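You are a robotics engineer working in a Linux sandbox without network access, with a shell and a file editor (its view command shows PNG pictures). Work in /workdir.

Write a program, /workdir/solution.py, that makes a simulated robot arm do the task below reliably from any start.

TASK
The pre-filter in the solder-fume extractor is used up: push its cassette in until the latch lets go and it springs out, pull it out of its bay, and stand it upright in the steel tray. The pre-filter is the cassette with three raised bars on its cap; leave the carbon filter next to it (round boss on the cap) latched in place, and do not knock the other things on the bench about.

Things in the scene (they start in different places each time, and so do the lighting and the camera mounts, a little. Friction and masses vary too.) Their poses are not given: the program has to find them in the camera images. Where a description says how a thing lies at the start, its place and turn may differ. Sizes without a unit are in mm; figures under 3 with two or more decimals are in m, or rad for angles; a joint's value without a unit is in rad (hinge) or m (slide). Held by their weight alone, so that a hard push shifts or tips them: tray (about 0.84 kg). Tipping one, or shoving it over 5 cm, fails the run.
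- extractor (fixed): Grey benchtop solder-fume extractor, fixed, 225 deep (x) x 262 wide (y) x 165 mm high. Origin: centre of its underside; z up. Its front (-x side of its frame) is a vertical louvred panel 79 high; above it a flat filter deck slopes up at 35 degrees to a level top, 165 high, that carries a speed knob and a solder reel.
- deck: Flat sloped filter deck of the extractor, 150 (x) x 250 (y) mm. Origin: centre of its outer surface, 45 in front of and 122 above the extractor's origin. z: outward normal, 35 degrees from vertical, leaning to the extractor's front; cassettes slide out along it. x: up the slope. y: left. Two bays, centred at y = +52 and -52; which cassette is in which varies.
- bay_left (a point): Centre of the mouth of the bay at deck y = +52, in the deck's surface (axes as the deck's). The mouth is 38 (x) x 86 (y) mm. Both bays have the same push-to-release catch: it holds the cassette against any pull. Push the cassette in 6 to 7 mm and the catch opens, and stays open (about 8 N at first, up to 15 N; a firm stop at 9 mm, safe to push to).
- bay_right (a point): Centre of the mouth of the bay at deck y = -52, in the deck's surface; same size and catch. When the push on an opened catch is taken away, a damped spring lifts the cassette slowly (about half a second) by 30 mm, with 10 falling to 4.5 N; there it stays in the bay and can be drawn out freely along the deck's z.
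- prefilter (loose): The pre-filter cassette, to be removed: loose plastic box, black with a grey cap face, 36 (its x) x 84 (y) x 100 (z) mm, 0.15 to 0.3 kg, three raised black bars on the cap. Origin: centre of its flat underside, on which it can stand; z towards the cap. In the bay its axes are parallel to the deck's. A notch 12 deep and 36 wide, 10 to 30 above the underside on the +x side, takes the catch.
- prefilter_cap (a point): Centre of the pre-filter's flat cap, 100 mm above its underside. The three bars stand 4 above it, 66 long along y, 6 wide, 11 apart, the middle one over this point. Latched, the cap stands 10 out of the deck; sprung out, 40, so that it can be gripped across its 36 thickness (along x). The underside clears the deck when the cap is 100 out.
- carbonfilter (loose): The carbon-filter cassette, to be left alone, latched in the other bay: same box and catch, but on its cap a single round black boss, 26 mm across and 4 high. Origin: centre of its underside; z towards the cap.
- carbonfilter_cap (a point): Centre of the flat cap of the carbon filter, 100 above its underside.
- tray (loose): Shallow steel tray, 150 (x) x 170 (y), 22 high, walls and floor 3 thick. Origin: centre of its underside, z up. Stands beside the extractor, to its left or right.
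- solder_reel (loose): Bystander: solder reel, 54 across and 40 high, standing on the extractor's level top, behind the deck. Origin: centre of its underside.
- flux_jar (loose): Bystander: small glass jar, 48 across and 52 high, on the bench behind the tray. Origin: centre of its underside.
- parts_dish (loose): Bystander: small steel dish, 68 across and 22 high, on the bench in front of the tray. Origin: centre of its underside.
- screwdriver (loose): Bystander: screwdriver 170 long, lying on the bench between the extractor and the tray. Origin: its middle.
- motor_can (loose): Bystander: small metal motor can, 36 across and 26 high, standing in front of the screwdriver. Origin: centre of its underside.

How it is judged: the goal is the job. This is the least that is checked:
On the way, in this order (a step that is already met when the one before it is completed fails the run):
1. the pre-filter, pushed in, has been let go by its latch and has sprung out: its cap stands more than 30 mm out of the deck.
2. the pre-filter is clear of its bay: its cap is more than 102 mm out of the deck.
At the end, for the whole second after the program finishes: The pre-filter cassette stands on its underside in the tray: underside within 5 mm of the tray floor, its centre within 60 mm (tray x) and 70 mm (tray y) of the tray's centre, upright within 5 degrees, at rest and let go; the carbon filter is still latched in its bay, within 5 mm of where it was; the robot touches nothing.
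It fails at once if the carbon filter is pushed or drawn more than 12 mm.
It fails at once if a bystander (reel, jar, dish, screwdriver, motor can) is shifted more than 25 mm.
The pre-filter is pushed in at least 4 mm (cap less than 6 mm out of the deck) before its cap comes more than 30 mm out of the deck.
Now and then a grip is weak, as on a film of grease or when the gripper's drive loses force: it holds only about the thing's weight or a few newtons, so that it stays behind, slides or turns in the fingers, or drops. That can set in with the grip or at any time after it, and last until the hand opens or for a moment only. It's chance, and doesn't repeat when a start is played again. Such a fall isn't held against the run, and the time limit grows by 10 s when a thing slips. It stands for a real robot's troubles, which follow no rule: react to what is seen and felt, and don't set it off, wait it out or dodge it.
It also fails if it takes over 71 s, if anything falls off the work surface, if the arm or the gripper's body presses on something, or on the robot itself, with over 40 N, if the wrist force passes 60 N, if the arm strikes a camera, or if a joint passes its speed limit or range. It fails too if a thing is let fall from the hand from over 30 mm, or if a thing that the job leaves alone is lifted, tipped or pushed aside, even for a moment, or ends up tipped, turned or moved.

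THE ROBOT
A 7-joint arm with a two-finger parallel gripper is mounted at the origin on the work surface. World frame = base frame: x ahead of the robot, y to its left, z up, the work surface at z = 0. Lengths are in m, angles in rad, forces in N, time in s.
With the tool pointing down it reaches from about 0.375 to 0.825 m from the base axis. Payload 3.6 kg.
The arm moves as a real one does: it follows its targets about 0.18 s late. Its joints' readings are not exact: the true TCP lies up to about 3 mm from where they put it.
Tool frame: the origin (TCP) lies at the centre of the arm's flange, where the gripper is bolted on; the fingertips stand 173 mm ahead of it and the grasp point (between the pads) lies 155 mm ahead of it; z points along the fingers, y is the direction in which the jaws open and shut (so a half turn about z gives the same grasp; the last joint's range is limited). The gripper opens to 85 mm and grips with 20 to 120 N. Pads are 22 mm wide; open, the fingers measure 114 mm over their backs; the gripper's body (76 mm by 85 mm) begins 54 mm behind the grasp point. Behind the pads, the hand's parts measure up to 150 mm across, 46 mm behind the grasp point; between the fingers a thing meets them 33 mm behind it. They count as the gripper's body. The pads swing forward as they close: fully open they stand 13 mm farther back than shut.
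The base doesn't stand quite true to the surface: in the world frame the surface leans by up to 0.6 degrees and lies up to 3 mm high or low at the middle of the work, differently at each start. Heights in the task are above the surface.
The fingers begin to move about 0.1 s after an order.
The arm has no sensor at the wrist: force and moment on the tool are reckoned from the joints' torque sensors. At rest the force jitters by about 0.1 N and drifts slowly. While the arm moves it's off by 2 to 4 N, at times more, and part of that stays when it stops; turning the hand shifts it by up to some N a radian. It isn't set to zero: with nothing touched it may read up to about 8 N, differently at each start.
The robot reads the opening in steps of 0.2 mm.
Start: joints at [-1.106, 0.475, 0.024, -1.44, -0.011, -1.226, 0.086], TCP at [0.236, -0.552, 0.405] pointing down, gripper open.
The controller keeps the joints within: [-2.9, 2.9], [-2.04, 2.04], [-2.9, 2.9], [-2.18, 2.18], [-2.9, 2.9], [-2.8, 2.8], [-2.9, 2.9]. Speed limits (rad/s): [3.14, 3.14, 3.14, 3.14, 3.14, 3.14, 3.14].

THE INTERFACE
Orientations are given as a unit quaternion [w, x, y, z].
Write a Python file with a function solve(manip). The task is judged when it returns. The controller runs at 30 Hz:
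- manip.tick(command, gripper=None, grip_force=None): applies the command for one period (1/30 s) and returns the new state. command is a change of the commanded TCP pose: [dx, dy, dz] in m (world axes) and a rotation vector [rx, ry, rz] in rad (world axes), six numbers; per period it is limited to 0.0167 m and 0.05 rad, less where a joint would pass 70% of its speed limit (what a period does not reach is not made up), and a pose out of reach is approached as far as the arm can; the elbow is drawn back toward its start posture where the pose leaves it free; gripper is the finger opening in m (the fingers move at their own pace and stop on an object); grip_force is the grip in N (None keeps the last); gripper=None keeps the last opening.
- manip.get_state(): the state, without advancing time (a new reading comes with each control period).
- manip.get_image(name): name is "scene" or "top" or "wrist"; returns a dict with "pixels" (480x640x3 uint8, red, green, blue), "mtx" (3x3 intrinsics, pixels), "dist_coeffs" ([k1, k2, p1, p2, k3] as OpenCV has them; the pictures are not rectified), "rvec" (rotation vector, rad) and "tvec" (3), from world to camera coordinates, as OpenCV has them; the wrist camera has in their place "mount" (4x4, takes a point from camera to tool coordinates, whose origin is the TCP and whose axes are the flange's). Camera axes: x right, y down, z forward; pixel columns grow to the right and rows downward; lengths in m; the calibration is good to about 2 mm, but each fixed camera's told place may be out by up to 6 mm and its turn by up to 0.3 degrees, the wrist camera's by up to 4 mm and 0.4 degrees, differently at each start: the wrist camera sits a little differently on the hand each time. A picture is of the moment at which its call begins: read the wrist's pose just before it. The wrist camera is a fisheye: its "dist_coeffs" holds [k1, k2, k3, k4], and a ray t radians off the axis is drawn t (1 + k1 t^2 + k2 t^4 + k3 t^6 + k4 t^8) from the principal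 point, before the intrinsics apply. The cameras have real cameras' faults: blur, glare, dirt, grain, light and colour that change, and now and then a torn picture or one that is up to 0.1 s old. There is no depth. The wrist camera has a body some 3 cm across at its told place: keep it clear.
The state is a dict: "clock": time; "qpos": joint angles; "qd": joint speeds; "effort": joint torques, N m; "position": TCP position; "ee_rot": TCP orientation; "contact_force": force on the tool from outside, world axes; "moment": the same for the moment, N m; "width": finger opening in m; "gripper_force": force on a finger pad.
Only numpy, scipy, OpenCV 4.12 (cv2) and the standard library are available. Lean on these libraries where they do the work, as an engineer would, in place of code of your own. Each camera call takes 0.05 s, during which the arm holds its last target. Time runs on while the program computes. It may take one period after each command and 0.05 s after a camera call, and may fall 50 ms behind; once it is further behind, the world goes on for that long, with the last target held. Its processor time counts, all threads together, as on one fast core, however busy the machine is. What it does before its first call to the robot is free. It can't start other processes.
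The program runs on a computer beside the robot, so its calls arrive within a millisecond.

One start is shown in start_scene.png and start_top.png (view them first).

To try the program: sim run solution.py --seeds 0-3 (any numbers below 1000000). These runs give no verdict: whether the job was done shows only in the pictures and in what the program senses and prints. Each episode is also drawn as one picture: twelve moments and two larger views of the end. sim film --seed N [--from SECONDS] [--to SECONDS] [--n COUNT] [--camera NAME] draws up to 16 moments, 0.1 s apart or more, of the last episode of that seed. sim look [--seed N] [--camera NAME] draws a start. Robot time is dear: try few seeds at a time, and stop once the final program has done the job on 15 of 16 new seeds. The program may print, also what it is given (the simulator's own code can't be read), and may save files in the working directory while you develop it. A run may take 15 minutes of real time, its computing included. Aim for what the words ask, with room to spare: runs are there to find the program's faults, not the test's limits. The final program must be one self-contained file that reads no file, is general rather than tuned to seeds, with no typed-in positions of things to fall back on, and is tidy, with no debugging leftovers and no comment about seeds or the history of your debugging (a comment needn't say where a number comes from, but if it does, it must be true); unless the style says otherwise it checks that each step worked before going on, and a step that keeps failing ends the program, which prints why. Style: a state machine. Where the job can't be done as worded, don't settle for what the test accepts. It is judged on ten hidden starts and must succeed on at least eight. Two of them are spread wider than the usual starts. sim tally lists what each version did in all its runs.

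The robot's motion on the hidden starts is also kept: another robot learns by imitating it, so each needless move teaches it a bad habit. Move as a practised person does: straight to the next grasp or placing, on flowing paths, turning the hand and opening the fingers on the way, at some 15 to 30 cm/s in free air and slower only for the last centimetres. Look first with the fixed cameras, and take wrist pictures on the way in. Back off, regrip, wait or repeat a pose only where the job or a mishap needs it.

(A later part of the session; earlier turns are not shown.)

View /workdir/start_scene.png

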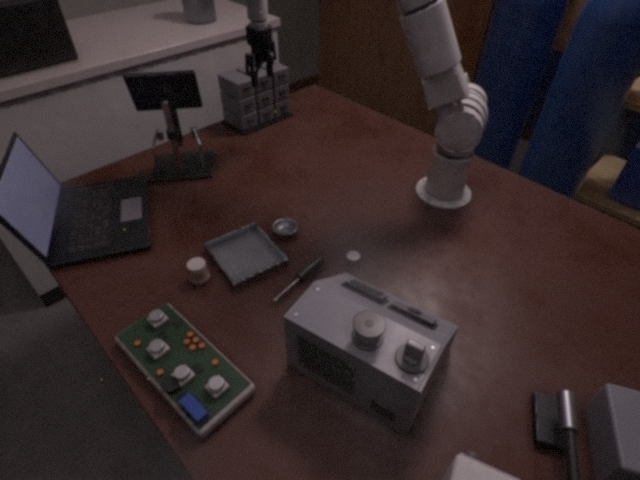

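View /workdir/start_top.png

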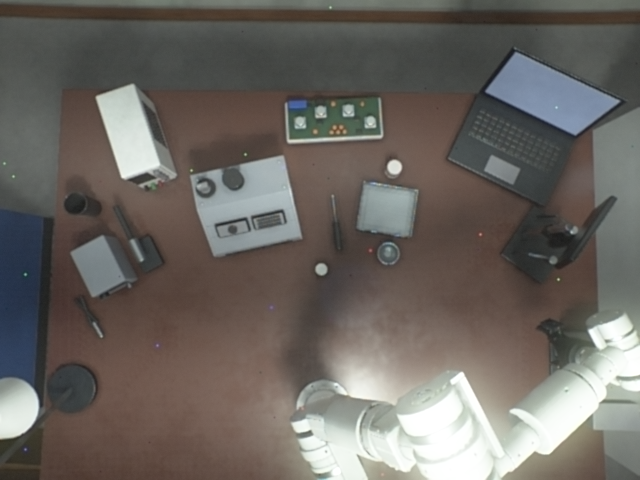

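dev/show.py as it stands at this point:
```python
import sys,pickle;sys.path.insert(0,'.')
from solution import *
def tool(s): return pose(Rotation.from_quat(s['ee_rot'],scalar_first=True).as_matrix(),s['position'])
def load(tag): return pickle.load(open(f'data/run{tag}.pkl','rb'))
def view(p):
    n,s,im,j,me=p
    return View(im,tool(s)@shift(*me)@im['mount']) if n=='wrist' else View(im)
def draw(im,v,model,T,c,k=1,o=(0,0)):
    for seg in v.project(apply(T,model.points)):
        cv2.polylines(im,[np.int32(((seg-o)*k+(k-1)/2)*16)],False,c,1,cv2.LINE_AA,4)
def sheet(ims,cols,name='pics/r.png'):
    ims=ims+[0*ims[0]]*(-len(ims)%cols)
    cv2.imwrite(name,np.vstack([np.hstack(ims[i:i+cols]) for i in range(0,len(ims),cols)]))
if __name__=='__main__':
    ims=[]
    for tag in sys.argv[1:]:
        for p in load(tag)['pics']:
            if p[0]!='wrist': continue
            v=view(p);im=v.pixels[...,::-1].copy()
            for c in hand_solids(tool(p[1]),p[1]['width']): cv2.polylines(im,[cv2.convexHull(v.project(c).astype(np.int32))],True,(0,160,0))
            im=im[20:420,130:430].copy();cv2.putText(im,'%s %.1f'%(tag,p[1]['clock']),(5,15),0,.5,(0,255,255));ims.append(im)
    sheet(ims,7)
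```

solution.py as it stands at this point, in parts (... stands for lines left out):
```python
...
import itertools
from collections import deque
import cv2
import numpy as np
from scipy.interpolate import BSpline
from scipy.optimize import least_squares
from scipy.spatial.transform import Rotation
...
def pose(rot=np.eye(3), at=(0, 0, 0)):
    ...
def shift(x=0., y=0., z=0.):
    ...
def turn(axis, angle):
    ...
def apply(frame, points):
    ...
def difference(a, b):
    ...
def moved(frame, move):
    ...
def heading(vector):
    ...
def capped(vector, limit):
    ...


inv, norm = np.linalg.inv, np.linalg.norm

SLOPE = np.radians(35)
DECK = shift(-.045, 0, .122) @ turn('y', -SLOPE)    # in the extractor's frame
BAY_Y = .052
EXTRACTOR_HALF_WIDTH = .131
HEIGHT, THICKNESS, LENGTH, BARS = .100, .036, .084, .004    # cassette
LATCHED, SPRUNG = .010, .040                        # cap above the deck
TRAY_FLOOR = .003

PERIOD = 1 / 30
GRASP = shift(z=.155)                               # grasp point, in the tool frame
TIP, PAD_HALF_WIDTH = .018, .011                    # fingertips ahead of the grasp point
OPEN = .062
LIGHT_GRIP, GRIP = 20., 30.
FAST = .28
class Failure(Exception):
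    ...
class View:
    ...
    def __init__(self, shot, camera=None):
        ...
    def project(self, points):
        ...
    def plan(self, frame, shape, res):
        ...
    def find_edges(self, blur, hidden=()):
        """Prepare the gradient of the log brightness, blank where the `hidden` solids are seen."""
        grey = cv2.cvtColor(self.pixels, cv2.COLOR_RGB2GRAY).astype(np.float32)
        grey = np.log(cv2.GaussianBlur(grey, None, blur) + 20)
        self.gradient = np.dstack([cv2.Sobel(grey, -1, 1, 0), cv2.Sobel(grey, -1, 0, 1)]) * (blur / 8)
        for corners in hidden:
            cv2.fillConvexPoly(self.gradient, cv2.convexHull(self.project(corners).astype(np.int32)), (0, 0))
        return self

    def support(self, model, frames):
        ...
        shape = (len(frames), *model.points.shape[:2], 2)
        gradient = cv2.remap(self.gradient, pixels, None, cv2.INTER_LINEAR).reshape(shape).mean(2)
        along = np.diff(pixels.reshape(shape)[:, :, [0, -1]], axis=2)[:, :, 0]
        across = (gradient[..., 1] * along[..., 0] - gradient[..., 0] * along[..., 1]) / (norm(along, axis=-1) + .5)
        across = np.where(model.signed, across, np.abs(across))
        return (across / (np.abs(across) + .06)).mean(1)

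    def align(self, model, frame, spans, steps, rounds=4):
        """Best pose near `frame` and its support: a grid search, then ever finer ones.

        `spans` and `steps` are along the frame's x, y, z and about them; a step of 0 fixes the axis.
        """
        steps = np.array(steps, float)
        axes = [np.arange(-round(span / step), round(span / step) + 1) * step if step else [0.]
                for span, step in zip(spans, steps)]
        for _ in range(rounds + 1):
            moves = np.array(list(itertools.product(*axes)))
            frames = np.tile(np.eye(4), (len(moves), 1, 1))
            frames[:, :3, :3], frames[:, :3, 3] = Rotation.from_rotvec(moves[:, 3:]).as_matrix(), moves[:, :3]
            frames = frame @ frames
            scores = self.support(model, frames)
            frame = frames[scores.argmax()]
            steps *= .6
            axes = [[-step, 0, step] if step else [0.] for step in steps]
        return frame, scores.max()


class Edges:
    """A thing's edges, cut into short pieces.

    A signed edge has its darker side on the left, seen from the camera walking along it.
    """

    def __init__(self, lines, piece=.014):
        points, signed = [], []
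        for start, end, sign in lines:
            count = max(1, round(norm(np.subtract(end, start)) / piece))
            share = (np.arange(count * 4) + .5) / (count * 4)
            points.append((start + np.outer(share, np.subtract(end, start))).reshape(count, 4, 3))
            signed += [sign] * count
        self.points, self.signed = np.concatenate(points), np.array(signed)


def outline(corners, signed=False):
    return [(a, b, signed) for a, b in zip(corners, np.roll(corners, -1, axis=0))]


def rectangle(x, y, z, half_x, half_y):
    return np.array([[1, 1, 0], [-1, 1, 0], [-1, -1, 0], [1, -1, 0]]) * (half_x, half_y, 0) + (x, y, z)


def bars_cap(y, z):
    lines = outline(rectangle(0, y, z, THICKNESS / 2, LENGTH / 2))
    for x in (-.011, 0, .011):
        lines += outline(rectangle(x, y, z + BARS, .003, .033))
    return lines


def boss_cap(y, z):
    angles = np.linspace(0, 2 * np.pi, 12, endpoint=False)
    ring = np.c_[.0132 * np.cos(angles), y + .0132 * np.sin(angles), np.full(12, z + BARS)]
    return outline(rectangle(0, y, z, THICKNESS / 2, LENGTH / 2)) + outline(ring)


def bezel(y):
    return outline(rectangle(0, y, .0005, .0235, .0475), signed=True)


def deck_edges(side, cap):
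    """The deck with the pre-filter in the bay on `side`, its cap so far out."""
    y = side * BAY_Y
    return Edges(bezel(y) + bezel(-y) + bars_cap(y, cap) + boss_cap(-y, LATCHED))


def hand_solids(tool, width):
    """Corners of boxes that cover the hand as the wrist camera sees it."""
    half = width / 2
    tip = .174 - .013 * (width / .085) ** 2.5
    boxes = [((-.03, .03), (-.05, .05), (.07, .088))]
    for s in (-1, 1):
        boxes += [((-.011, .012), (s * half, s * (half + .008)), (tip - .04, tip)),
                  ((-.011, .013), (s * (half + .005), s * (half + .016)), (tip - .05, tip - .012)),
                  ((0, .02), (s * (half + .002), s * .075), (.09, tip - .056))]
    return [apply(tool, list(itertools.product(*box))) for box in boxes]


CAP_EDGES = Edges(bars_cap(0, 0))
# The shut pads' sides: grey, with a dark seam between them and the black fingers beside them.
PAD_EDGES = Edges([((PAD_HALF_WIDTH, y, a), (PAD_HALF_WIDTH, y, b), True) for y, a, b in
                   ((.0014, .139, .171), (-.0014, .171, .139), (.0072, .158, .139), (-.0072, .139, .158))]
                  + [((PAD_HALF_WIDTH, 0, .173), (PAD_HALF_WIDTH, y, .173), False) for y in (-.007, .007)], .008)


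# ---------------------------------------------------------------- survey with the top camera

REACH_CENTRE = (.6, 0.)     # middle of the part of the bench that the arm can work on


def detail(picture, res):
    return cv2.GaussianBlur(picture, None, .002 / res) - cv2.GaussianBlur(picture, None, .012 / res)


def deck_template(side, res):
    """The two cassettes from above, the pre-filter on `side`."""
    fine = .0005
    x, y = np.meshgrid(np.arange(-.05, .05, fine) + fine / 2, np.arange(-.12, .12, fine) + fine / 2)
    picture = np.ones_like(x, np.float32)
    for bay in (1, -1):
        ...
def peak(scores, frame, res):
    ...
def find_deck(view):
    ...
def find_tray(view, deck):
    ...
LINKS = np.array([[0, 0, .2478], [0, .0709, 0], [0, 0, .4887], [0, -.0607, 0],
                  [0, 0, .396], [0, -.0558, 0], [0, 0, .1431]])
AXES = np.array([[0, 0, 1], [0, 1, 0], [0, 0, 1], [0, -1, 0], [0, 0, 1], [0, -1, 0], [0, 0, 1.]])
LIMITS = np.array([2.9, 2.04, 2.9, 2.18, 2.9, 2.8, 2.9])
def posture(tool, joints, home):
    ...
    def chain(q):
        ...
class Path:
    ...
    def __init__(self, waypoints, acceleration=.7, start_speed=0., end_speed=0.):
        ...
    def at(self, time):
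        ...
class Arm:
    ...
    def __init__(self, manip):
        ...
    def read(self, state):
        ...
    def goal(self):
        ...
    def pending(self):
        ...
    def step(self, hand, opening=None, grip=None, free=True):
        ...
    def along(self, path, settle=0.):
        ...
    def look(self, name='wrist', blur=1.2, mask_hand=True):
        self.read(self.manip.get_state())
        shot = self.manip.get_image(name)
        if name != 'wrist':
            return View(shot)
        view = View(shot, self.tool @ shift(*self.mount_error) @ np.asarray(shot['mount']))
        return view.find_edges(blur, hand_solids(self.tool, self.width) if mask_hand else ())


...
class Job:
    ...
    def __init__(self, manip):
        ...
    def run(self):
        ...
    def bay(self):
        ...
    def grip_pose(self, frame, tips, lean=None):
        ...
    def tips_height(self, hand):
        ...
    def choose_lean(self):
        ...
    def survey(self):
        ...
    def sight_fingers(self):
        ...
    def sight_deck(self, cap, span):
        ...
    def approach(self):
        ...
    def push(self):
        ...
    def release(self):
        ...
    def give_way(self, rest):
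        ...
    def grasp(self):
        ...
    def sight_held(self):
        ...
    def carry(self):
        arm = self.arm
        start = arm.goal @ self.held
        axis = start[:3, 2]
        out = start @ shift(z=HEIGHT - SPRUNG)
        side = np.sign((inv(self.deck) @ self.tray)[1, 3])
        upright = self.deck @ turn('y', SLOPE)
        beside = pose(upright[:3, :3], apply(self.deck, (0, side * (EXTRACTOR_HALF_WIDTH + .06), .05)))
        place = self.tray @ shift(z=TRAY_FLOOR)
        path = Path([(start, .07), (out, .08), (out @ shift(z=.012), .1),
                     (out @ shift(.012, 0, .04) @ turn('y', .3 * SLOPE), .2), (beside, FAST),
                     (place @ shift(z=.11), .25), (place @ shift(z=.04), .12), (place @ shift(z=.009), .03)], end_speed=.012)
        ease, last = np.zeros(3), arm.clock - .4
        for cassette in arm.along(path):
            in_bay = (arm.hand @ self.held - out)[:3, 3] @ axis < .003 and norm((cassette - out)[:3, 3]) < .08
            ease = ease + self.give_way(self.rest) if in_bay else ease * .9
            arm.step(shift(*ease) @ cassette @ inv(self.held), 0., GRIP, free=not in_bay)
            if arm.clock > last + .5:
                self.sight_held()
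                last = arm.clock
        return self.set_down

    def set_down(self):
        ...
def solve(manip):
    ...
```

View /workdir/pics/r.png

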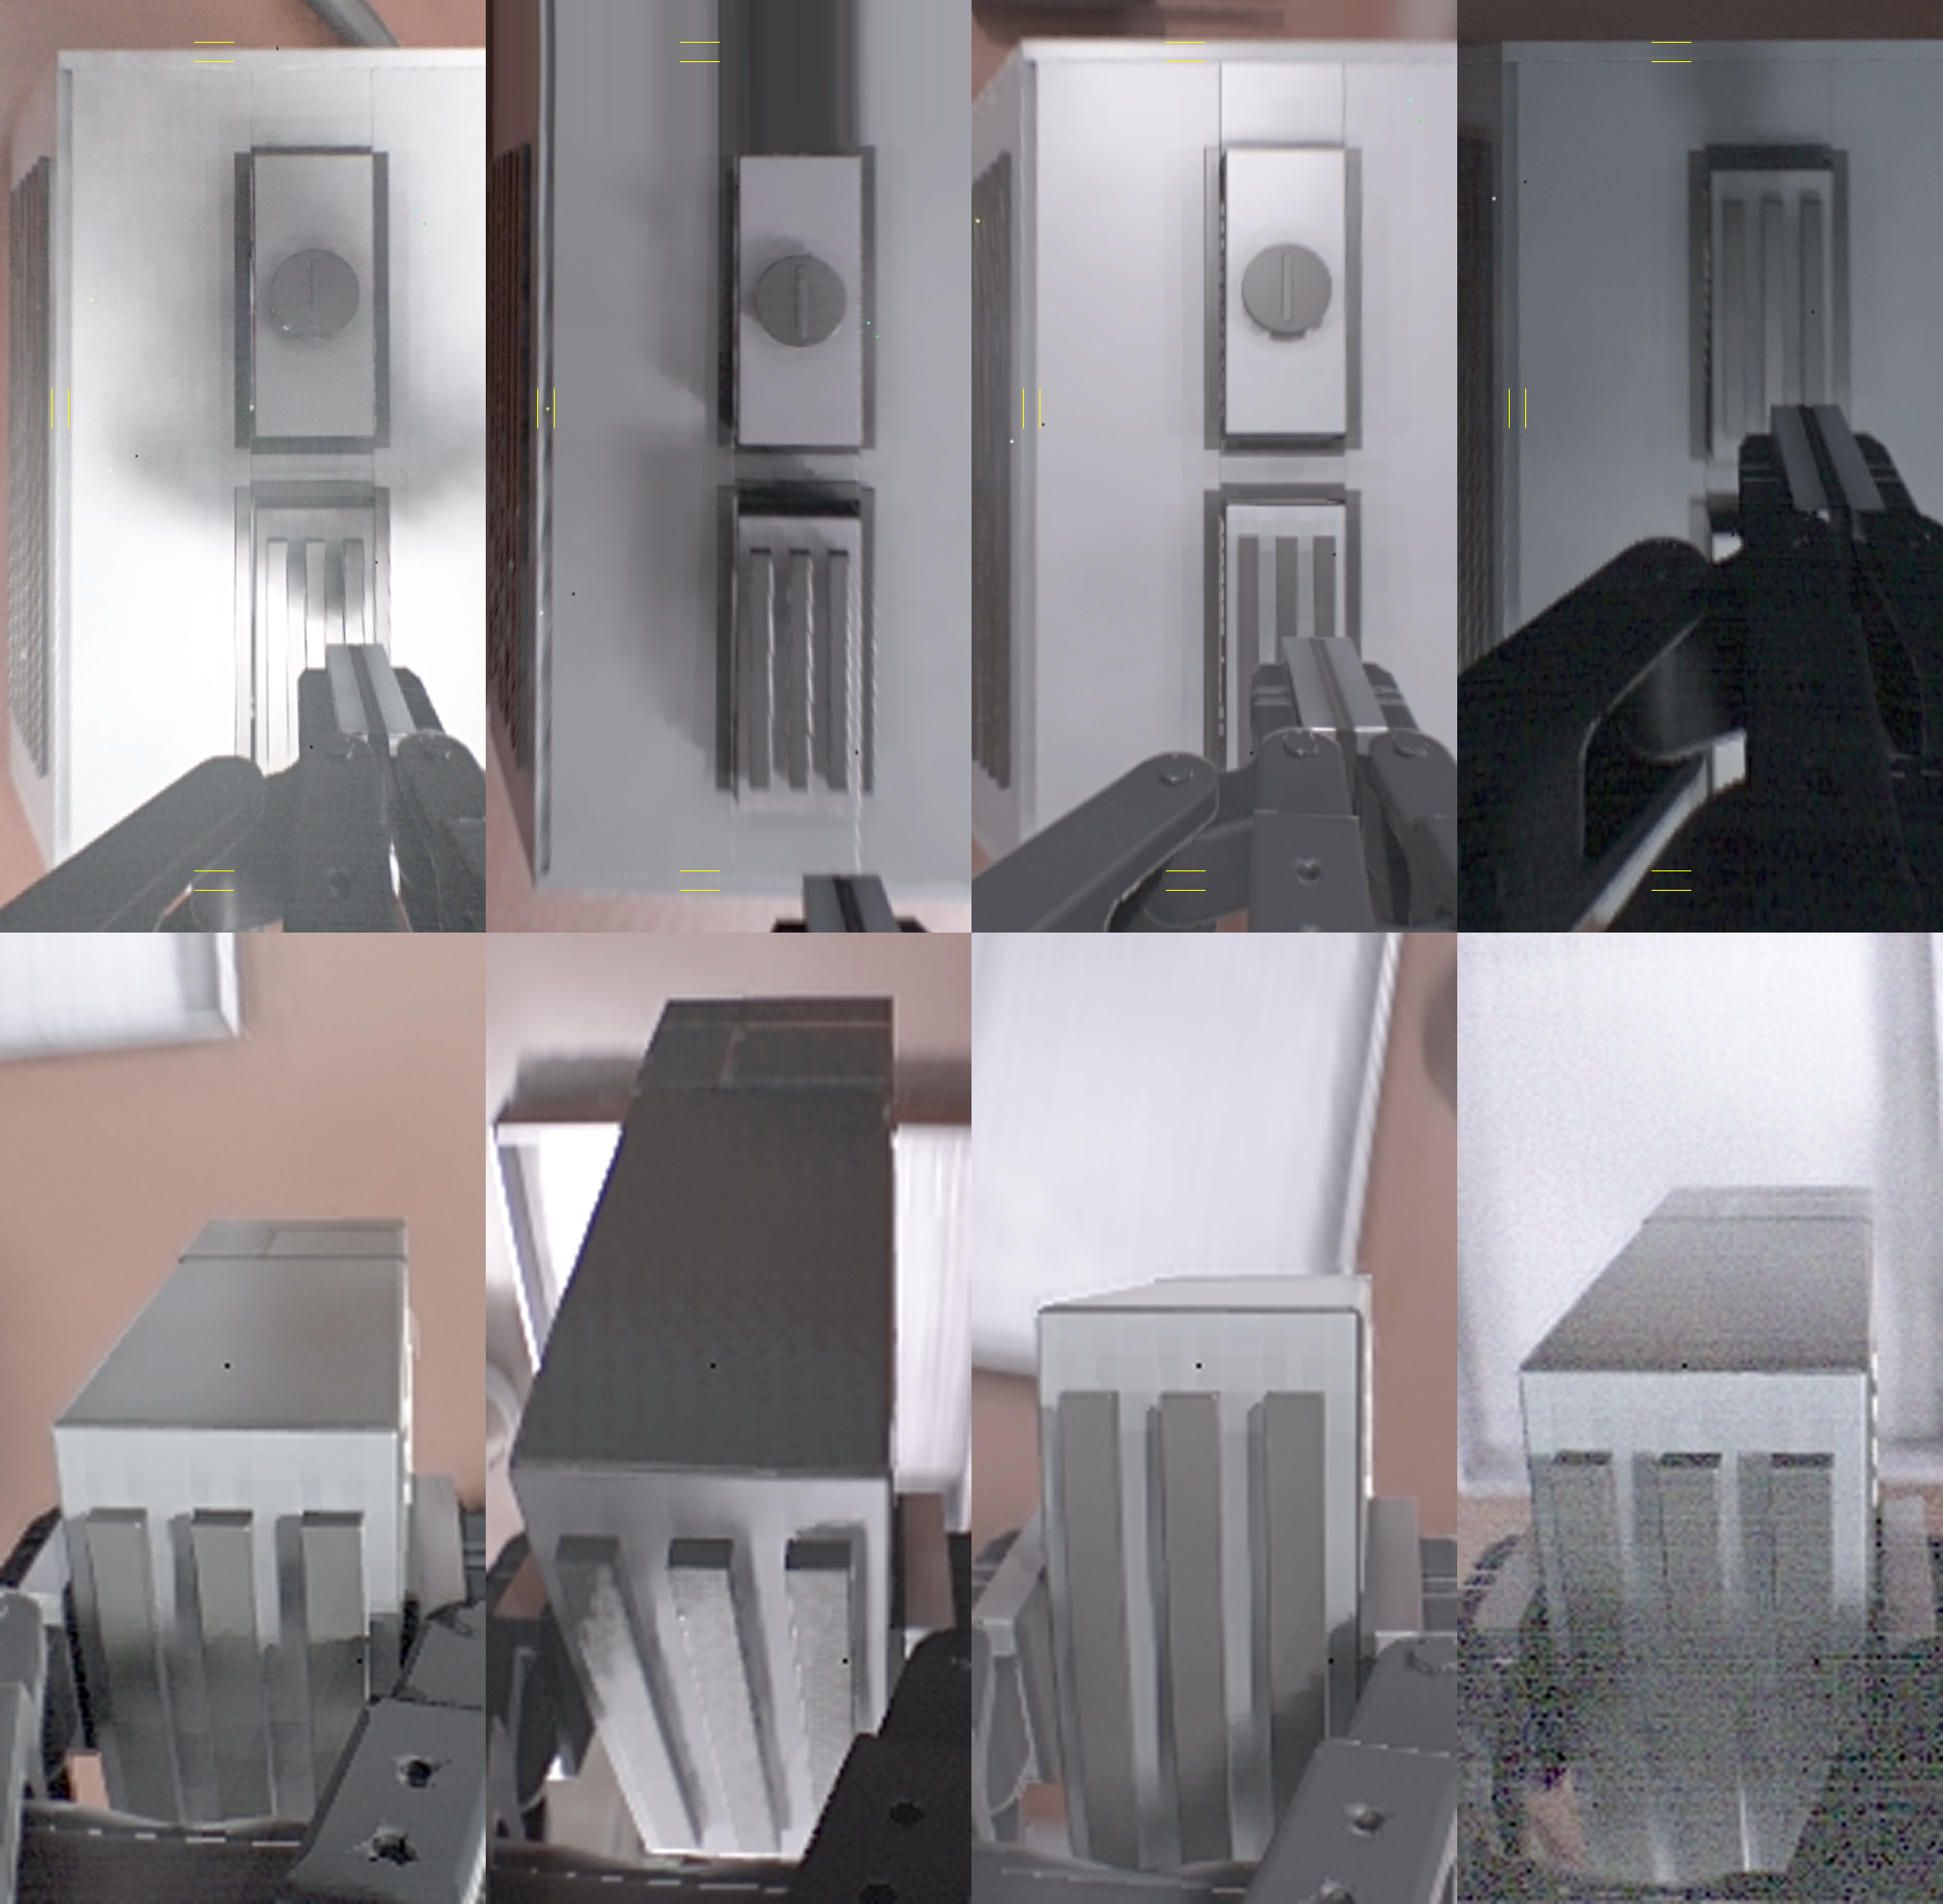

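```bash
cd /workdir; python3 - <<'E'
s=open('solution.py').read()
a=s.index("class Edges:");b=s.index("def hand_solids")
s=s[:a]+'''class Edges:
    """Edges to look for, as (start, end, signed, number of pieces); every piece has one vote.

    A signed edge has its darker side on the left as the picture shows it. Pieces that one of the
    boxes (low corner, high corner) hides from the eye are left out.
    """

    def __init__(self, lines, eye=None, boxes=()):
        points, signed = [], []
        for start, end, sign, count in lines:
            points.append(np.linspace(start, end, 6 * count + 1)[1::2].reshape(count, 3, 3))
            signed += [sign] * count
        self.points, self.signed = np.concatenate(points), np.array(signed)
        for box in boxes:
            middle = self.points[:, 1]
            crossings = (np.array(box)[:, None] - middle) / (eye - middle + 1e-9)
            seen = np.maximum(crossings.min(0).max(1), 0) + .004 > crossings.max(0).min(1)
            self.points, self.signed = self.points[seen], self.signed[seen]

    def placed(self, frame):
        self.points = apply(frame, self.points)
        return self


def sides(x, y, z, half_x, half_y, eye):
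    """A level rectangle's sides, anticlockwise: start, end, and whether the eye is outside that side."""
    corners = np.array([[1, 1, 0], [-1, 1, 0], [-1, -1, 0], [1, -1, 0]]) * (half_x, half_y, 0) + (x, y, z)
    for start, end in zip(corners, np.roll(corners, -1, axis=0)):
        yield start, end, np.cross(end - start, eye - start)[2] < 0


def cassette_lines(y, cap, depth, eye, bars=True):
    """Edges and solids of a cassette with its cap at height `cap` and `depth` of its body showing."""
    lines, up = [], np.array([0, 0, 1.])
    boxes = [((-THICKNESS / 2, y - LENGTH / 2, cap - depth), (THICKNESS / 2, y + LENGTH / 2, cap))]
    for start, end, facing in sides(0, y, cap, THICKNESS / 2, LENGTH / 2, eye):
        lines.append((end, start, facing, 6))
        if depth > 2 * LATCHED:
            lines.append((start, start - depth * up, False, round(depth / .02)))
        if depth >= HEIGHT and facing:
            lines.append((start - depth * up, end - depth * up, False, 5))
    if bars:
        for x in (-.011, 0, .011):
            boxes.append(((x - .003, y - .033, cap), (x + .003, y + .033, cap + BARS)))
            for start, end, facing in sides(x, y, cap, .003, .033, eye):
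                rise = 0 if facing else BARS * up
                lines.append((start + rise, end + rise, True, 4 if norm(end - start) > .01 else 2))
    else:
        angles = np.linspace(0, 2 * np.pi, 13)
        ring = np.c_[.0133 * np.cos(angles), y + .0133 * np.sin(angles), np.full(13, cap + BARS / 2)]
        lines += [(start, end, True, 1) for start, end in zip(ring, ring[1:])]
    return lines, boxes


def cassette_edges(view, cassette):
    eye = apply(inv(cassette), view.camera[:3, 3])
    lines, boxes = cassette_lines(0, HEIGHT, HEIGHT, eye)
    return Edges(lines, eye, boxes)


def deck_edges(view, deck, side, cap):
    """The deck with the pre-filter in the bay on `side`, its cap so far out."""
    eye = apply(inv(deck), view.camera[:3, 3])
    lines, boxes = [((-.075, -.12, 0), (-.075, .12, 0), False, 12)], []
    for bay, height in ((side, cap), (-side, LATCHED)):
        y, outer = bay * BAY_Y, bay * EXTRACTOR_HALF_WIDTH
        cassette, solids = cassette_lines(y, height, height, eye, bars=bay == side)
        lines += cassette + [((-.075, outer, 0), (.075, outer, 0), False, 14)]
        lines += [(start, end, True, 6) for start, end, _ in sides(0, y, .0005, BEZX, BEZY, eye)]
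        boxes += solids
    return Edges(lines, eye, boxes)


BEZX, BEZY = .0235, .047
'''+s[b:]
a=s.index("CAP_EDGES = ");b=s.index("# ---------------------------------------------------------------- survey")
s=s[:a]+'''# The shut pads' sides: grey, with a dark seam between them and the black fingers beside them.
PAD_EDGES = Edges([((PAD_HALF_WIDTH, y, a), (PAD_HALF_WIDTH, y, b), True, count) for y, a, b, count in
                   ((.0014, .139, .171, 4), (-.0014, .171, .139, 4), (.0072, .158, .139, 2), (-.0072, .139, .158, 2))]
                  + [((PAD_HALF_WIDTH, -.007, .173), (PAD_HALF_WIDTH, .007, .173), False, 3)])


'''+s[b:]
s=s.replace("""        for corners in hidden:
""","""        for corners in hidden:
""")
s=s.replace("return view.find_edges(blur, hand_solids(self.tool, self.width) if mask_hand else ())","return view.find_edges(blur, hand_solids(self.tool, self.width) if mask_hand else ())")
open('solution.py','w').write(s)
E
cat > dev/t9.py <<'E'
from show import *
import solution as S,time
np.set_printoptions(precision=1,suppress=True,linewidth=200,floatmode='fixed')
fits=[]
for tag in sys.argv[1:]:
    P=load(tag)['pics'];D=D0=P[1][3]['deck'];side=P[1][3]['side'];out=[]
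    for i in (2,3,4,5):
        p=P[i];t=time.time();v=view(p).find_edges(1.5 if i==2 else 1.1,hand_solids(tool(p[1]),p[1]['width']))
        cap=.04 if i==5 else .01;span=.016 if i==2 else .006
        D,sc=v.align(deck_edges(v,D,side,cap),D,(span,span,.008 if i>2 else 0,0,0,0),(.002,.002,.004,0,0,.012),rounds=6);t=time.time()-t
        alt=v.support(deck_edges(v,D,-side,.01),D[None])[0]
        out.append((D,sc,alt,t));
        if i>2: fits.append((v,D,side,cap))
    for Dk,sc,alt,t in out: print(tag,side,difference(inv(D)@Dk,np.eye(4))[[0,1,2,5]]*1e3,'%.2f alt %.2f  %.0f ms'%(sc,alt,t*1e3))
    print('   top',difference(inv(D)@D0,np.eye(4))[[0,1,2,5]]*1e3,'touch z %.1f'%(1e3*(inv(D)@P[5][3]['deck'])[2,3]),' caps',np.array([v.support(Edges(cassette_lines(side*.052,h,h,apply(inv(D),v.camera[:3,3]))[0]),D[None])[0]*10 for h in (.002,.01,.02,.03,.035,.038,.04,.042,.045,.05)]))
for name,vals in (('BEZX',np.arange(.022,.0251,.0005)),('BEZY',np.arange(.045,.0491,.0005)),('EXTRACTOR_HALF_WIDTH',np.arange(.129,.1331,.0005))):
    o=getattr(S,name);r=[]
    for x in vals:
        setattr(S,name,x);r.append(np.mean([v.support(deck_edges(v,D,side,cap),D[None])[0] for v,D,side,cap in fits]))
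    setattr(S,name,o);print(name,vals*1e3,np.array(r)*100)
E
python3 dev/t9.py 0 1 2 3 4 5 6 7 8 9
```

```text
0 1 [ -0.8   0.4  -1.2 -14.1] 0.37 alt 0.32  56 ms
0 1 [ 0.1  0.4  0.1 -3.6] 0.37 alt 0.34  43 ms
0 1 [ 0.1  0.4  0.9 -5.6] 0.35 alt 0.31  41 ms
0 1 [ 0.0  0.0 -0.0  0.0] 0.38 alt 0.31  41 ms
   top [  4.5   5.9  -6.9 -15.9] touch z 2.6  caps [-0.2  1.0  1.0  1.0  0.9  1.5  2.1  1.6  0.5  0.1]
1 -1 [0.9 0.2 1.8 4.1] 0.31 alt 0.25  56 ms
1 -1 [ 0.5 -0.2  2.1  5.4] 0.25 alt 0.20  41 ms
1 -1 [-0.2  0.1  3.0  7.0] 0.21 alt 0.15  38 ms
1 -1 [ 0.0  0.0  0.0 -0.0] 0.30 alt 0.16  40 ms
   top [ 0.7 12.6  2.7 -0.0] touch z 5.1  caps [0.2 1.2 1.7 2.3 1.9 3.1 3.8 3.5 1.5 0.5]
2 -1 [ -0.0  -0.5   6.6 -15.7] 0.19 alt 0.15  44 ms
2 -1 [  1.4   0.7   3.1 -14.1] 0.23 alt 0.17  39 ms
2 -1 [  1.6   0.3   7.3 -17.2] 0.19 alt 0.15  43 ms
2 -1 [ 0.0 -0.0 -0.0  0.0] 0.21 alt 0.13  41 ms
   top [ 10.2   4.1   0.8 -11.6] touch z 8.5  caps [1.0 1.5 0.6 2.4 2.6 2.6 2.8 2.6 2.2 2.1]
3 1 [ 1.6 -0.1  1.7 -8.3] 0.55 alt 0.43  51 ms
3 1 [  0.9  -0.7   2.2 -10.0] 0.48 alt 0.36  56 ms
3 1 [  0.4  -1.1   3.0 -12.1] 0.40 alt 0.30  40 ms
3 1 [0.0 0.0 0.0 0.0] 0.38 alt 0.21  40 ms
   top [  5.1  -2.6   1.8 -16.6] touch z 1.2  caps [1.0 1.6 0.5 3.0 3.3 4.7 5.0 2.1 0.4 0.3]
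4 -1 [-0.5 -0.7 -2.4 -5.3] 0.24 alt 0.19  41 ms
4 -1 [ 0.7 -0.8  0.1 -3.2] 0.27 alt 0.20  37 ms
4 -1 [ 0.7 -0.9  0.2  0.8] 0.25 alt 0.19  37 ms
4 -1 [ 0.0  0.0  0.0 -0.0] 0.28 alt 0.16  37 ms
   top [ -0.1  -2.6   0.0 -11.0] touch z 3.3  caps [0.7 0.6 2.2 2.7 2.9 3.4 3.9 3.9 2.9 1.6]
5 1 [0.3 0.8 0.2 2.3] 0.48 alt 0.43  45 ms
5 1 [ 0.1  0.1  0.3 -4.8] 0.37 alt 0.31  42 ms
5 1 [ 0.1 -0.5  1.3 -3.8] 0.32 alt 0.23  43 ms
5 1 [ 0.0  0.0 -0.0  0.0] 0.39 alt 0.22  44 ms
   top [ 1.7  1.5  3.7 -7.6] touch z 2.5  caps [ 0.7  1.6  0.8  1.3  2.0  2.8  3.8  0.6 -0.9 -0.0]
6 -1 [-1.2  0.3 -1.5  3.1] 0.21 alt 0.16  42 ms
6 -1 [-0.2 -0.5  1.8  8.8] 0.23 alt 0.19  39 ms
6 -1 [-0.2 -0.6  0.7 10.2] 0.22 alt 0.18  40 ms
6 -1 [ 0.0 -0.0  0.0 -0.0] 0.26 alt 0.15  37 ms
   top [-0.3 -0.4 -4.5  6.2] touch z -0.5  caps [-0.2  0.3  1.3  1.6  1.4  2.5  3.2  2.6  1.2  1.1]
7 1 [ 1.1  1.0  1.3 -6.4] 0.46 alt 0.41  44 ms
7 1 [  0.3  -0.1   2.8 -15.8] 0.40 alt 0.33  40 ms
7 1 [ -0.2  -1.1   4.6 -12.8] 0.37 alt 0.29  42 ms
7 1 [ 0.0  0.0  0.0 -0.0] 0.33 alt 0.20  45 ms
   top [  3.4  -0.7   0.3 -12.7] touch z 2.8  caps [0.7 2.0 0.7 1.8 2.6 3.5 4.3 3.3 0.0 0.3]
8 1 [-1.4  0.2  0.3 -5.5] 0.43 alt 0.34  55 ms
8 1 [-0.3  0.4  1.7 -3.1] 0.47 alt 0.37  47 ms
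8 1 [ 0.1 -0.2  2.4 -3.2] 0.44 alt 0.35  43 ms
8 1 [ 0.0 -0.0  0.0 -0.0] 0.49 alt 0.32  41 ms
   top [ 4.9 -1.0 -2.1  1.0] touch z 1.0  caps [0.2 1.0 2.3 3.5 4.2 4.4 4.2 3.8 2.9 2.0]
9 -1 [ 1.0 -0.6  0.7 -3.2] 0.32 alt 0.23  42 ms
9 -1 [ 0.8 -0.6  0.7 -3.6] 0.25 alt 0.19  44 ms
9 -1 [ 0.8 -0.2  1.0 -3.6] 0.20 alt 0.15  37 ms
9 -1 [-0.0  0.0 -0.0  0.0] 0.20 alt 0.12  37 ms
   top [ 8.3  3.2 -4.0 -7.5] touch z 2.2  caps [1.0 0.5 1.7 1.9 1.3 1.9 2.3 2.1 1.1 0.2]
BEZX [22.0 22.5 23.0 23.5 24.0 24.5 25.0] [28.5 29.6 30.9 31.6 31.8 31.4 30.7]
BEZY [45.0 45.5 46.0 46.5 47.0 47.5 48.0 48.5 49.0] [30.4 30.1 30.2 30.8 31.6 32.0 32.1 31.8 31.2]
EXTRACTOR_HALF_WIDTH [129.0 129.5 130.0 130.5 131.0 131.5 132.0 132.5 133.0] [29.2 30.0 30.9 31.4 31.6 31.5 31.1 30.5 29.7]
```

```bash
cd /workdir; python3 - <<'E'
s=open('solution.py').read()
a=s.index("    def align(");b=s.index("class Edges:")
s=s[:a]+'''    def align(self, model, frame, steps, counts, centre=(0, 0, 0), rounds=6):
        """Best pose near `frame` and its support: a grid search, then ever finer ones.

        Each step is a shift and a turn about `centre` in the frame; the grid goes `counts` of them each way.
        """
        steps, centre = np.array(steps, float), np.asarray(centre)
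        for _ in range(rounds + 1):
            moves = np.array(list(itertools.product(*(range(-n, n + 1) for n in counts)))) @ steps
            frames = np.tile(np.eye(4), (len(moves), 1, 1))
            frames[:, :3, :3] = Rotation.from_rotvec(moves[:, 3:]).as_matrix()
            frames[:, :3, 3] = moves[:, :3] + centre - frames[:, :3, :3] @ centre
            frames = frame @ frames
            scores = self.support(model, frames)
            frame = frames[scores.argmax()]
            steps, counts = steps * .65, [1] * len(steps)
        return frame, scores.max()

    def ray(self, frame, point):
        """Unit vector from a point of the frame toward the camera, in the frame's axes."""
        ray = apply(inv(frame), self.camera[:3, 3]) - point
        return ray / norm(ray)


'''+s[b:]
s=s.replace("BEZX, BEZY = .0235, .047","BEZX, BEZY = .0238, .0477")
open('solution.py','w').write(s)
s=open('dev/t9.py').read()
s=s.replace("D,sc=v.align(deck_edges(v,D,side,cap),D,(span,span,.008 if i>2 else 0,0,0,0),(.002,.002,.004,0,0,.012),rounds=6)",
"M=deck_edges(v,D,side,cap);c=np.array([0,side*.052-.03,.01]);n=round(span/.002);D,sc=v.align(M,D,[(.002,0,0,0,0,0),(0,.002,0,0,0,0),(*.005*v.ray(D,c),0,0,0),(0,0,0,0,0,.012)],(n,n,int(i>2),0),c)")
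open('dev/t9.py','w').write(s)
E
python3 dev/t9.py 0 1 2 3 4 5 6 7 8 9
cat > dev/t10.py <<'E'
from show import *
import solution as S,time
np.set_printoptions(precision=1,suppress=True,linewidth=200,floatmode='fixed')
ims=[]
for tag in sys.argv[1:]:
    P=load(tag)['pics'];held0=None;rows=[]
    for p in P[6:-1]:
        if held0 is None: held0=p[3]['held']
        t=time.time();v=view(p).find_edges(1.1,hand_solids(tool(p[1]),p[1]['width']));hand=tool(p[1])@GRASP
        C=hand@held0;M=cassette_edges(v,C);c=np.array([0,-.035,.1]);r=v.ray(C,c)*(0,1,1)
        st=[(*.003*r,0,0,0),(0,.0015*r[2],-.0015*r[1],0,0,0),(0,0,0,.03,0,0),(.0005,0,0,0,0,0)]
        n=(3,8,2,0) if not rows else (2,3,2,0)
        C2,sc=v.align(M,C,st,n,c);t=time.time()-t
        if not rows: held0=inv(hand)@C2
        d=difference(inv(C@shift(z=.085))@C2@shift(z=.085),np.eye(4));rows.append('%4.1f %4.1f %4.1f %4.1fd %.2f/%.2f'%(*d[:3]*1e3,np.degrees(d[3]),sc,v.support(M,C[None])[0]))
        if len(rows) in(1,6):
            im=(255*(v.pixels[...,::-1]/255.)**.7).astype(np.uint8);im=cv2.resize(im[150:400,205:330],None,fx=2,fy=2);draw(im,v,M,C2,(0,0,255),2,(205,150));ims.append(im)
    print(tag,'%.0fms'%(t*1e3),' | '.join(rows))
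sheet(ims,7)
E
python3 dev/t10.py 0 1 2 3 4 5 6 7 8 9
```

View /workdir/pics/r.png

```text
0 1 [ -1.2   0.3  -1.4 -12.6] 0.37 alt 0.32  72 ms
0 1 [-0.3  0.3  0.2 -1.3] 0.37 alt 0.34  36 ms
0 1 [-0.2  0.4  0.7 -4.8] 0.37 alt 0.33  34 ms
0 1 [ 0.0  0.0  0.0 -0.0] 0.39 alt 0.31  34 ms
   top [  4.2   5.8  -6.7 -14.2] touch z 2.8  caps [-0.3  0.6  0.7  0.7  0.8  1.4  1.6  0.8 -0.3 -0.3]
1 -1 [0.9 0.2 2.6 1.9] 0.31 alt 0.26  49 ms
1 -1 [0.6 0.0 2.0 2.1] 0.25 alt 0.21  34 ms
1 -1 [0.1 0.2 3.2 1.7] 0.22 alt 0.16  32 ms
1 -1 [ 0.0 -0.0  0.0  0.0] 0.30 alt 0.16  31 ms
   top [ 0.8 12.6  2.8 -2.6] touch z 5.2  caps [0.3 1.3 1.7 2.3 2.0 3.2 3.8 3.4 1.4 0.5]
2 -1 [ 0.0 -2.1 11.9 -5.6] 0.19 alt 0.15  41 ms
2 -1 [ 1.2 -0.1  5.8 -6.6] 0.22 alt 0.17  34 ms
2 -1 [ 1.5 -0.0  6.9 -2.1] 0.19 alt 0.14  32 ms
2 -1 [ 0.0  0.0  0.0 -0.0] 0.20 alt 0.12  33 ms
   top [9.6 3.1 4.2 1.3] touch z 11.9  caps [0.8 1.3 0.5 2.1 2.8 2.6 2.5 2.3 2.1 2.9]
3 1 [  1.3   0.3   1.0 -18.2] 0.55 alt 0.43  59 ms
3 1 [  0.6  -0.1   1.3 -19.9] 0.48 alt 0.36  34 ms
3 1 [  0.9   0.2  -0.4 -18.8] 0.40 alt 0.31  35 ms
3 1 [ 0.0  0.0 -0.0  0.0] 0.41 alt 0.24  35 ms
   top [  4.8  -2.0   1.2 -26.0] touch z 0.7  caps [0.4 1.6 0.4 2.7 3.2 4.4 4.8 2.2 0.6 0.3]
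4 -1 [-1.1 -0.5 -3.1  2.3] 0.24 alt 0.19  44 ms
4 -1 [ 0.3 -0.9 -0.0  3.8] 0.27 alt 0.20  35 ms
4 -1 [ 0.4 -0.9 -0.0  6.7] 0.25 alt 0.18  34 ms
4 -1 [-0.0  0.0  0.0 -0.0] 0.28 alt 0.15  31 ms
   top [-0.6 -2.7 -0.1 -3.3] touch z 3.2  caps [0.7 0.7 2.3 2.8 2.9 3.6 4.0 3.9 2.7 1.6]
5 1 [ 0.2  0.8 -0.2  3.2] 0.49 alt 0.43  47 ms
5 1 [ 0.2  0.1  0.2 -4.6] 0.38 alt 0.32  36 ms
5 1 [ -0.4  -1.0   2.9 -11.7] 0.34 alt 0.25  35 ms
5 1 [ 0.0  0.0  0.0 -0.0] 0.41 alt 0.24  34 ms
   top [ 1.6  1.5  3.6 -8.3] touch z 2.4  caps [ 0.7  1.6  0.8  1.3  2.0  2.8  3.7  0.6 -0.9  0.0]
6 -1 [-1.0  0.3 -1.6 -2.4] 0.21 alt 0.16  42 ms
6 -1 [ 0.1 -0.7  2.0  2.7] 0.23 alt 0.19  34 ms
6 -1 [-0.2 -0.6  0.7  7.7] 0.23 alt 0.18  33 ms
6 -1 [0.0 0.0 0.0 0.0] 0.26 alt 0.15  33 ms
   top [-0.3 -0.6 -4.2  4.1] touch z -0.2  caps [-0.2  0.4  1.3  1.6  1.4  2.6  3.2  2.5  1.1  1.1]
7 1 [  1.2   1.0   0.0 -11.2] 0.46 alt 0.41  46 ms
7 1 [  0.3   0.0   1.8 -19.0] 0.41 alt 0.33  35 ms
7 1 [ -0.2  -1.0   2.9 -16.9] 0.37 alt 0.29  37 ms
7 1 [-0.0  0.0 -0.0  0.0] 0.37 alt 0.23  37 ms
   top [  3.4  -0.6  -0.6 -16.9] touch z 1.9  caps [0.7 2.0 0.7 1.9 2.6 3.9 4.4 2.1 0.3 0.2]
8 1 [-1.4  0.2 -0.7 -6.4] 0.43 alt 0.34  57 ms
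8 1 [-0.1  0.3  0.7 -3.6] 0.48 alt 0.38  34 ms
8 1 [ 0.1 -0.0  0.7 -2.5] 0.46 alt 0.37  35 ms
8 1 [-0.0  0.0  0.0  0.0] 0.52 alt 0.34  36 ms
   top [ 4.9 -1.1 -2.5  1.3] touch z 0.5  caps [0.2 1.0 2.5 3.8 4.3 4.4 4.1 3.7 2.7 2.0]
9 -1 [ 1.1 -0.6  1.1 -3.8] 0.32 alt 0.24  57 ms
9 -1 [ 0.7 -0.5  0.9 -3.1] 0.25 alt 0.18  31 ms
9 -1 [ 0.7 -0.1  1.2 -3.0] 0.20 alt 0.16  33 ms
9 -1 [-0.0  0.0 -0.0 -0.0] 0.20 alt 0.12  30 ms
   top [ 8.2  3.1 -3.6 -7.4] touch z 2.7  caps [1.0 0.5 1.7 1.9 1.3 1.8 2.3 2.1 1.1 0.2]
BEZX [22.0 22.5 23.0 23.5 24.0 24.5 25.0] [29.0 30.0 31.2 32.1 32.3 32.0 31.2]
BEZY [45.0 45.5 46.0 46.5 47.0 47.5 48.0 48.5 49.0] [30.6 30.3 30.3 30.8 31.6 32.2 32.4 32.1 31.5]
EXTRACTOR_HALF_WIDTH [129.0 129.5 130.0 130.5 131.0 131.5 132.0 132.5 133.0] [29.6 30.4 31.3 32.0 32.3 32.3 32.1 31.5 30.7]
0 16ms -0.7 -0.5  1.5 -3.3d 0.21/0.01 | -0.9  3.2 -5.0  1.7d 0.24/0.17 |  0.5  3.3 -2.9  3.2d 0.22/0.18 |  0.5  3.4 -2.8  3.7d 0.25/0.19 |  0.9  3.4 -2.7  4.4d 0.25/0.19 |  0.9  3.0 -2.5  3.4d 0.27/0.20 |  0.7  3.2 -2.7  3.6d 0.27/0.18 |  0.6  3.3 -2.9  3.4d 0.27/0.20
1 17ms -0.3  0.7  0.6  2.7d 0.27/0.20 |  0.1 -0.9 -2.7 -3.6d 0.26/0.23 |  0.3 -0.7 -2.7 -3.2d 0.28/0.23 |  0.3 -0.7 -2.9 -3.3d 0.29/0.25 |  0.3 -0.7 -2.7 -3.1d 0.29/0.25 |  0.4 -0.6 -3.0 -3.3d 0.33/0.26 |  0.7 -0.4 -4.0 -3.3d 0.34/0.25 |  0.6 -0.5 -3.5 -3.3d 0.35/0.25 |  0.3 -0.8 -2.6 -3.1d 0.29/0.26
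2 15ms -0.1  6.3  3.0  3.4d 0.18/0.11 | -0.0 -1.0 -4.0 -4.6d 0.22/0.17 | -0.0 -0.9 -2.0 -3.3d 0.22/0.18 |  0.4 -1.2 -1.1 -3.1d 0.26/0.22 |  0.6 -1.3 -1.4 -3.6d 0.23/0.18 |  0.6 -1.0 -2.2 -3.3d 0.32/0.24 |  0.6 -0.8 -2.4 -3.3d 0.20/0.16
3 16ms -0.3 -1.2 -3.4 -4.4d 0.25/0.18 | -0.3  0.8  2.3  3.3d 0.32/0.25 |  0.4  2.8 -1.2  0.9d 0.32/0.28 |  0.5  3.1  0.9  3.8d 0.32/0.27 |  0.4  2.9  1.0  3.6d 0.34/0.28 |  0.1  2.0  1.8  3.7d 0.36/0.29 |  0.1  2.0  1.8  3.9d 0.37/0.29 |  0.3  2.3  1.8  4.0d 0.34/0.28
4 17ms -0.2  9.9  6.8  3.9d 0.28/0.14 | -0.4 -1.0  0.5 -1.8d 0.27/0.26 |  0.1 -1.0 -3.5 -4.7d 0.26/0.23 |  0.9 -0.4 -4.4 -4.4d 0.26/0.18 |  0.0 -1.2  4.6  0.5d 0.18/0.16 | -0.4 -0.7  1.7 -0.6d 0.17/0.16 |  0.9 -1.5 -0.7 -3.9d 0.24/0.16 |  0.9 -1.1 -1.8 -4.1d 0.24/0.14
5 18ms -0.0  0.4 -0.3 -0.7d 0.23/0.22 |  0.1  1.2 -0.9  0.1d 0.27/0.26 |  0.1  1.7  1.6  3.7d 0.28/0.26 | -0.2  0.1  2.4  3.0d 0.32/0.29 |  0.4  1.6 -1.6  0.4d 0.33/0.30 |  0.4  0.8 -0.4  1.0d 0.34/0.31 |  0.4  1.1  1.4  3.8d 0.33/0.29
6 17ms  0.2  3.0 -2.0  1.5d 0.26/0.07 |  0.2  0.1 -1.0 -0.6d 0.25/0.24 |  0.5 -0.6 -4.0 -4.6d 0.25/0.21 |  0.6 -0.1 -2.4 -2.4d 0.27/0.24 |  0.8  0.3  0.1  0.3d 0.27/0.21 |  0.7 -0.9 -0.3 -2.5d 0.30/0.21 |  0.5 -1.3  0.7 -2.3d 0.28/0.22
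7 17ms -0.0  0.9 -0.9 -0.1d 0.19/0.19 |  0.3  0.6 -0.8 -0.1d 0.27/0.26 |  0.5  0.9 -1.4 -0.5d 0.26/0.25 | -0.1 -1.1  1.1  0.6d 0.24/0.23 |  0.7 -0.1  0.1  0.2d 0.28/0.26 |  0.8 -0.4  0.3  0.3d 0.28/0.26 |  0.9  0.0 -0.1 -0.0d 0.30/0.27 |  0.8 -0.1  1.8  2.1d 0.28/0.23
8 17ms  0.5  0.4 -2.2 -3.8d 0.34/0.21 |  0.0  1.1  1.3  3.7d 0.35/0.32 |  0.1 -0.9 -2.6 -3.5d 0.33/0.32 |  0.2  1.3  1.3  4.2d 0.30/0.28 |  0.9  1.5  0.8  4.2d 0.29/0.19 |  0.6  1.2  2.0  3.5d 0.25/0.14 |  0.8  1.2  1.5  3.4d 0.28/0.13 |  0.8  1.4  0.1  3.3d 0.29/0.14
9 16ms -0.9 10.3 -6.7  3.1d 0.21/0.07 | -0.5 -4.2  6.2 -3.2d 0.25/0.19 | -0.2 -4.3  5.7 -3.6d 0.24/0.19 | -0.1 -1.3 -0.6 -3.3d 0.12/0.11 |  0.5 -1.1  9.2  3.2d 0.17/0.10 |  0.5 -1.9  6.3 -1.1d 0.17/0.08 |  0.4 -0.9  8.4  2.7d 0.17/0.10 |  0.4 -2.1  7.6  0.5d 0.16/0.10 |  0.5 -0.9  7.0  2.7d 0.16/0.11
```

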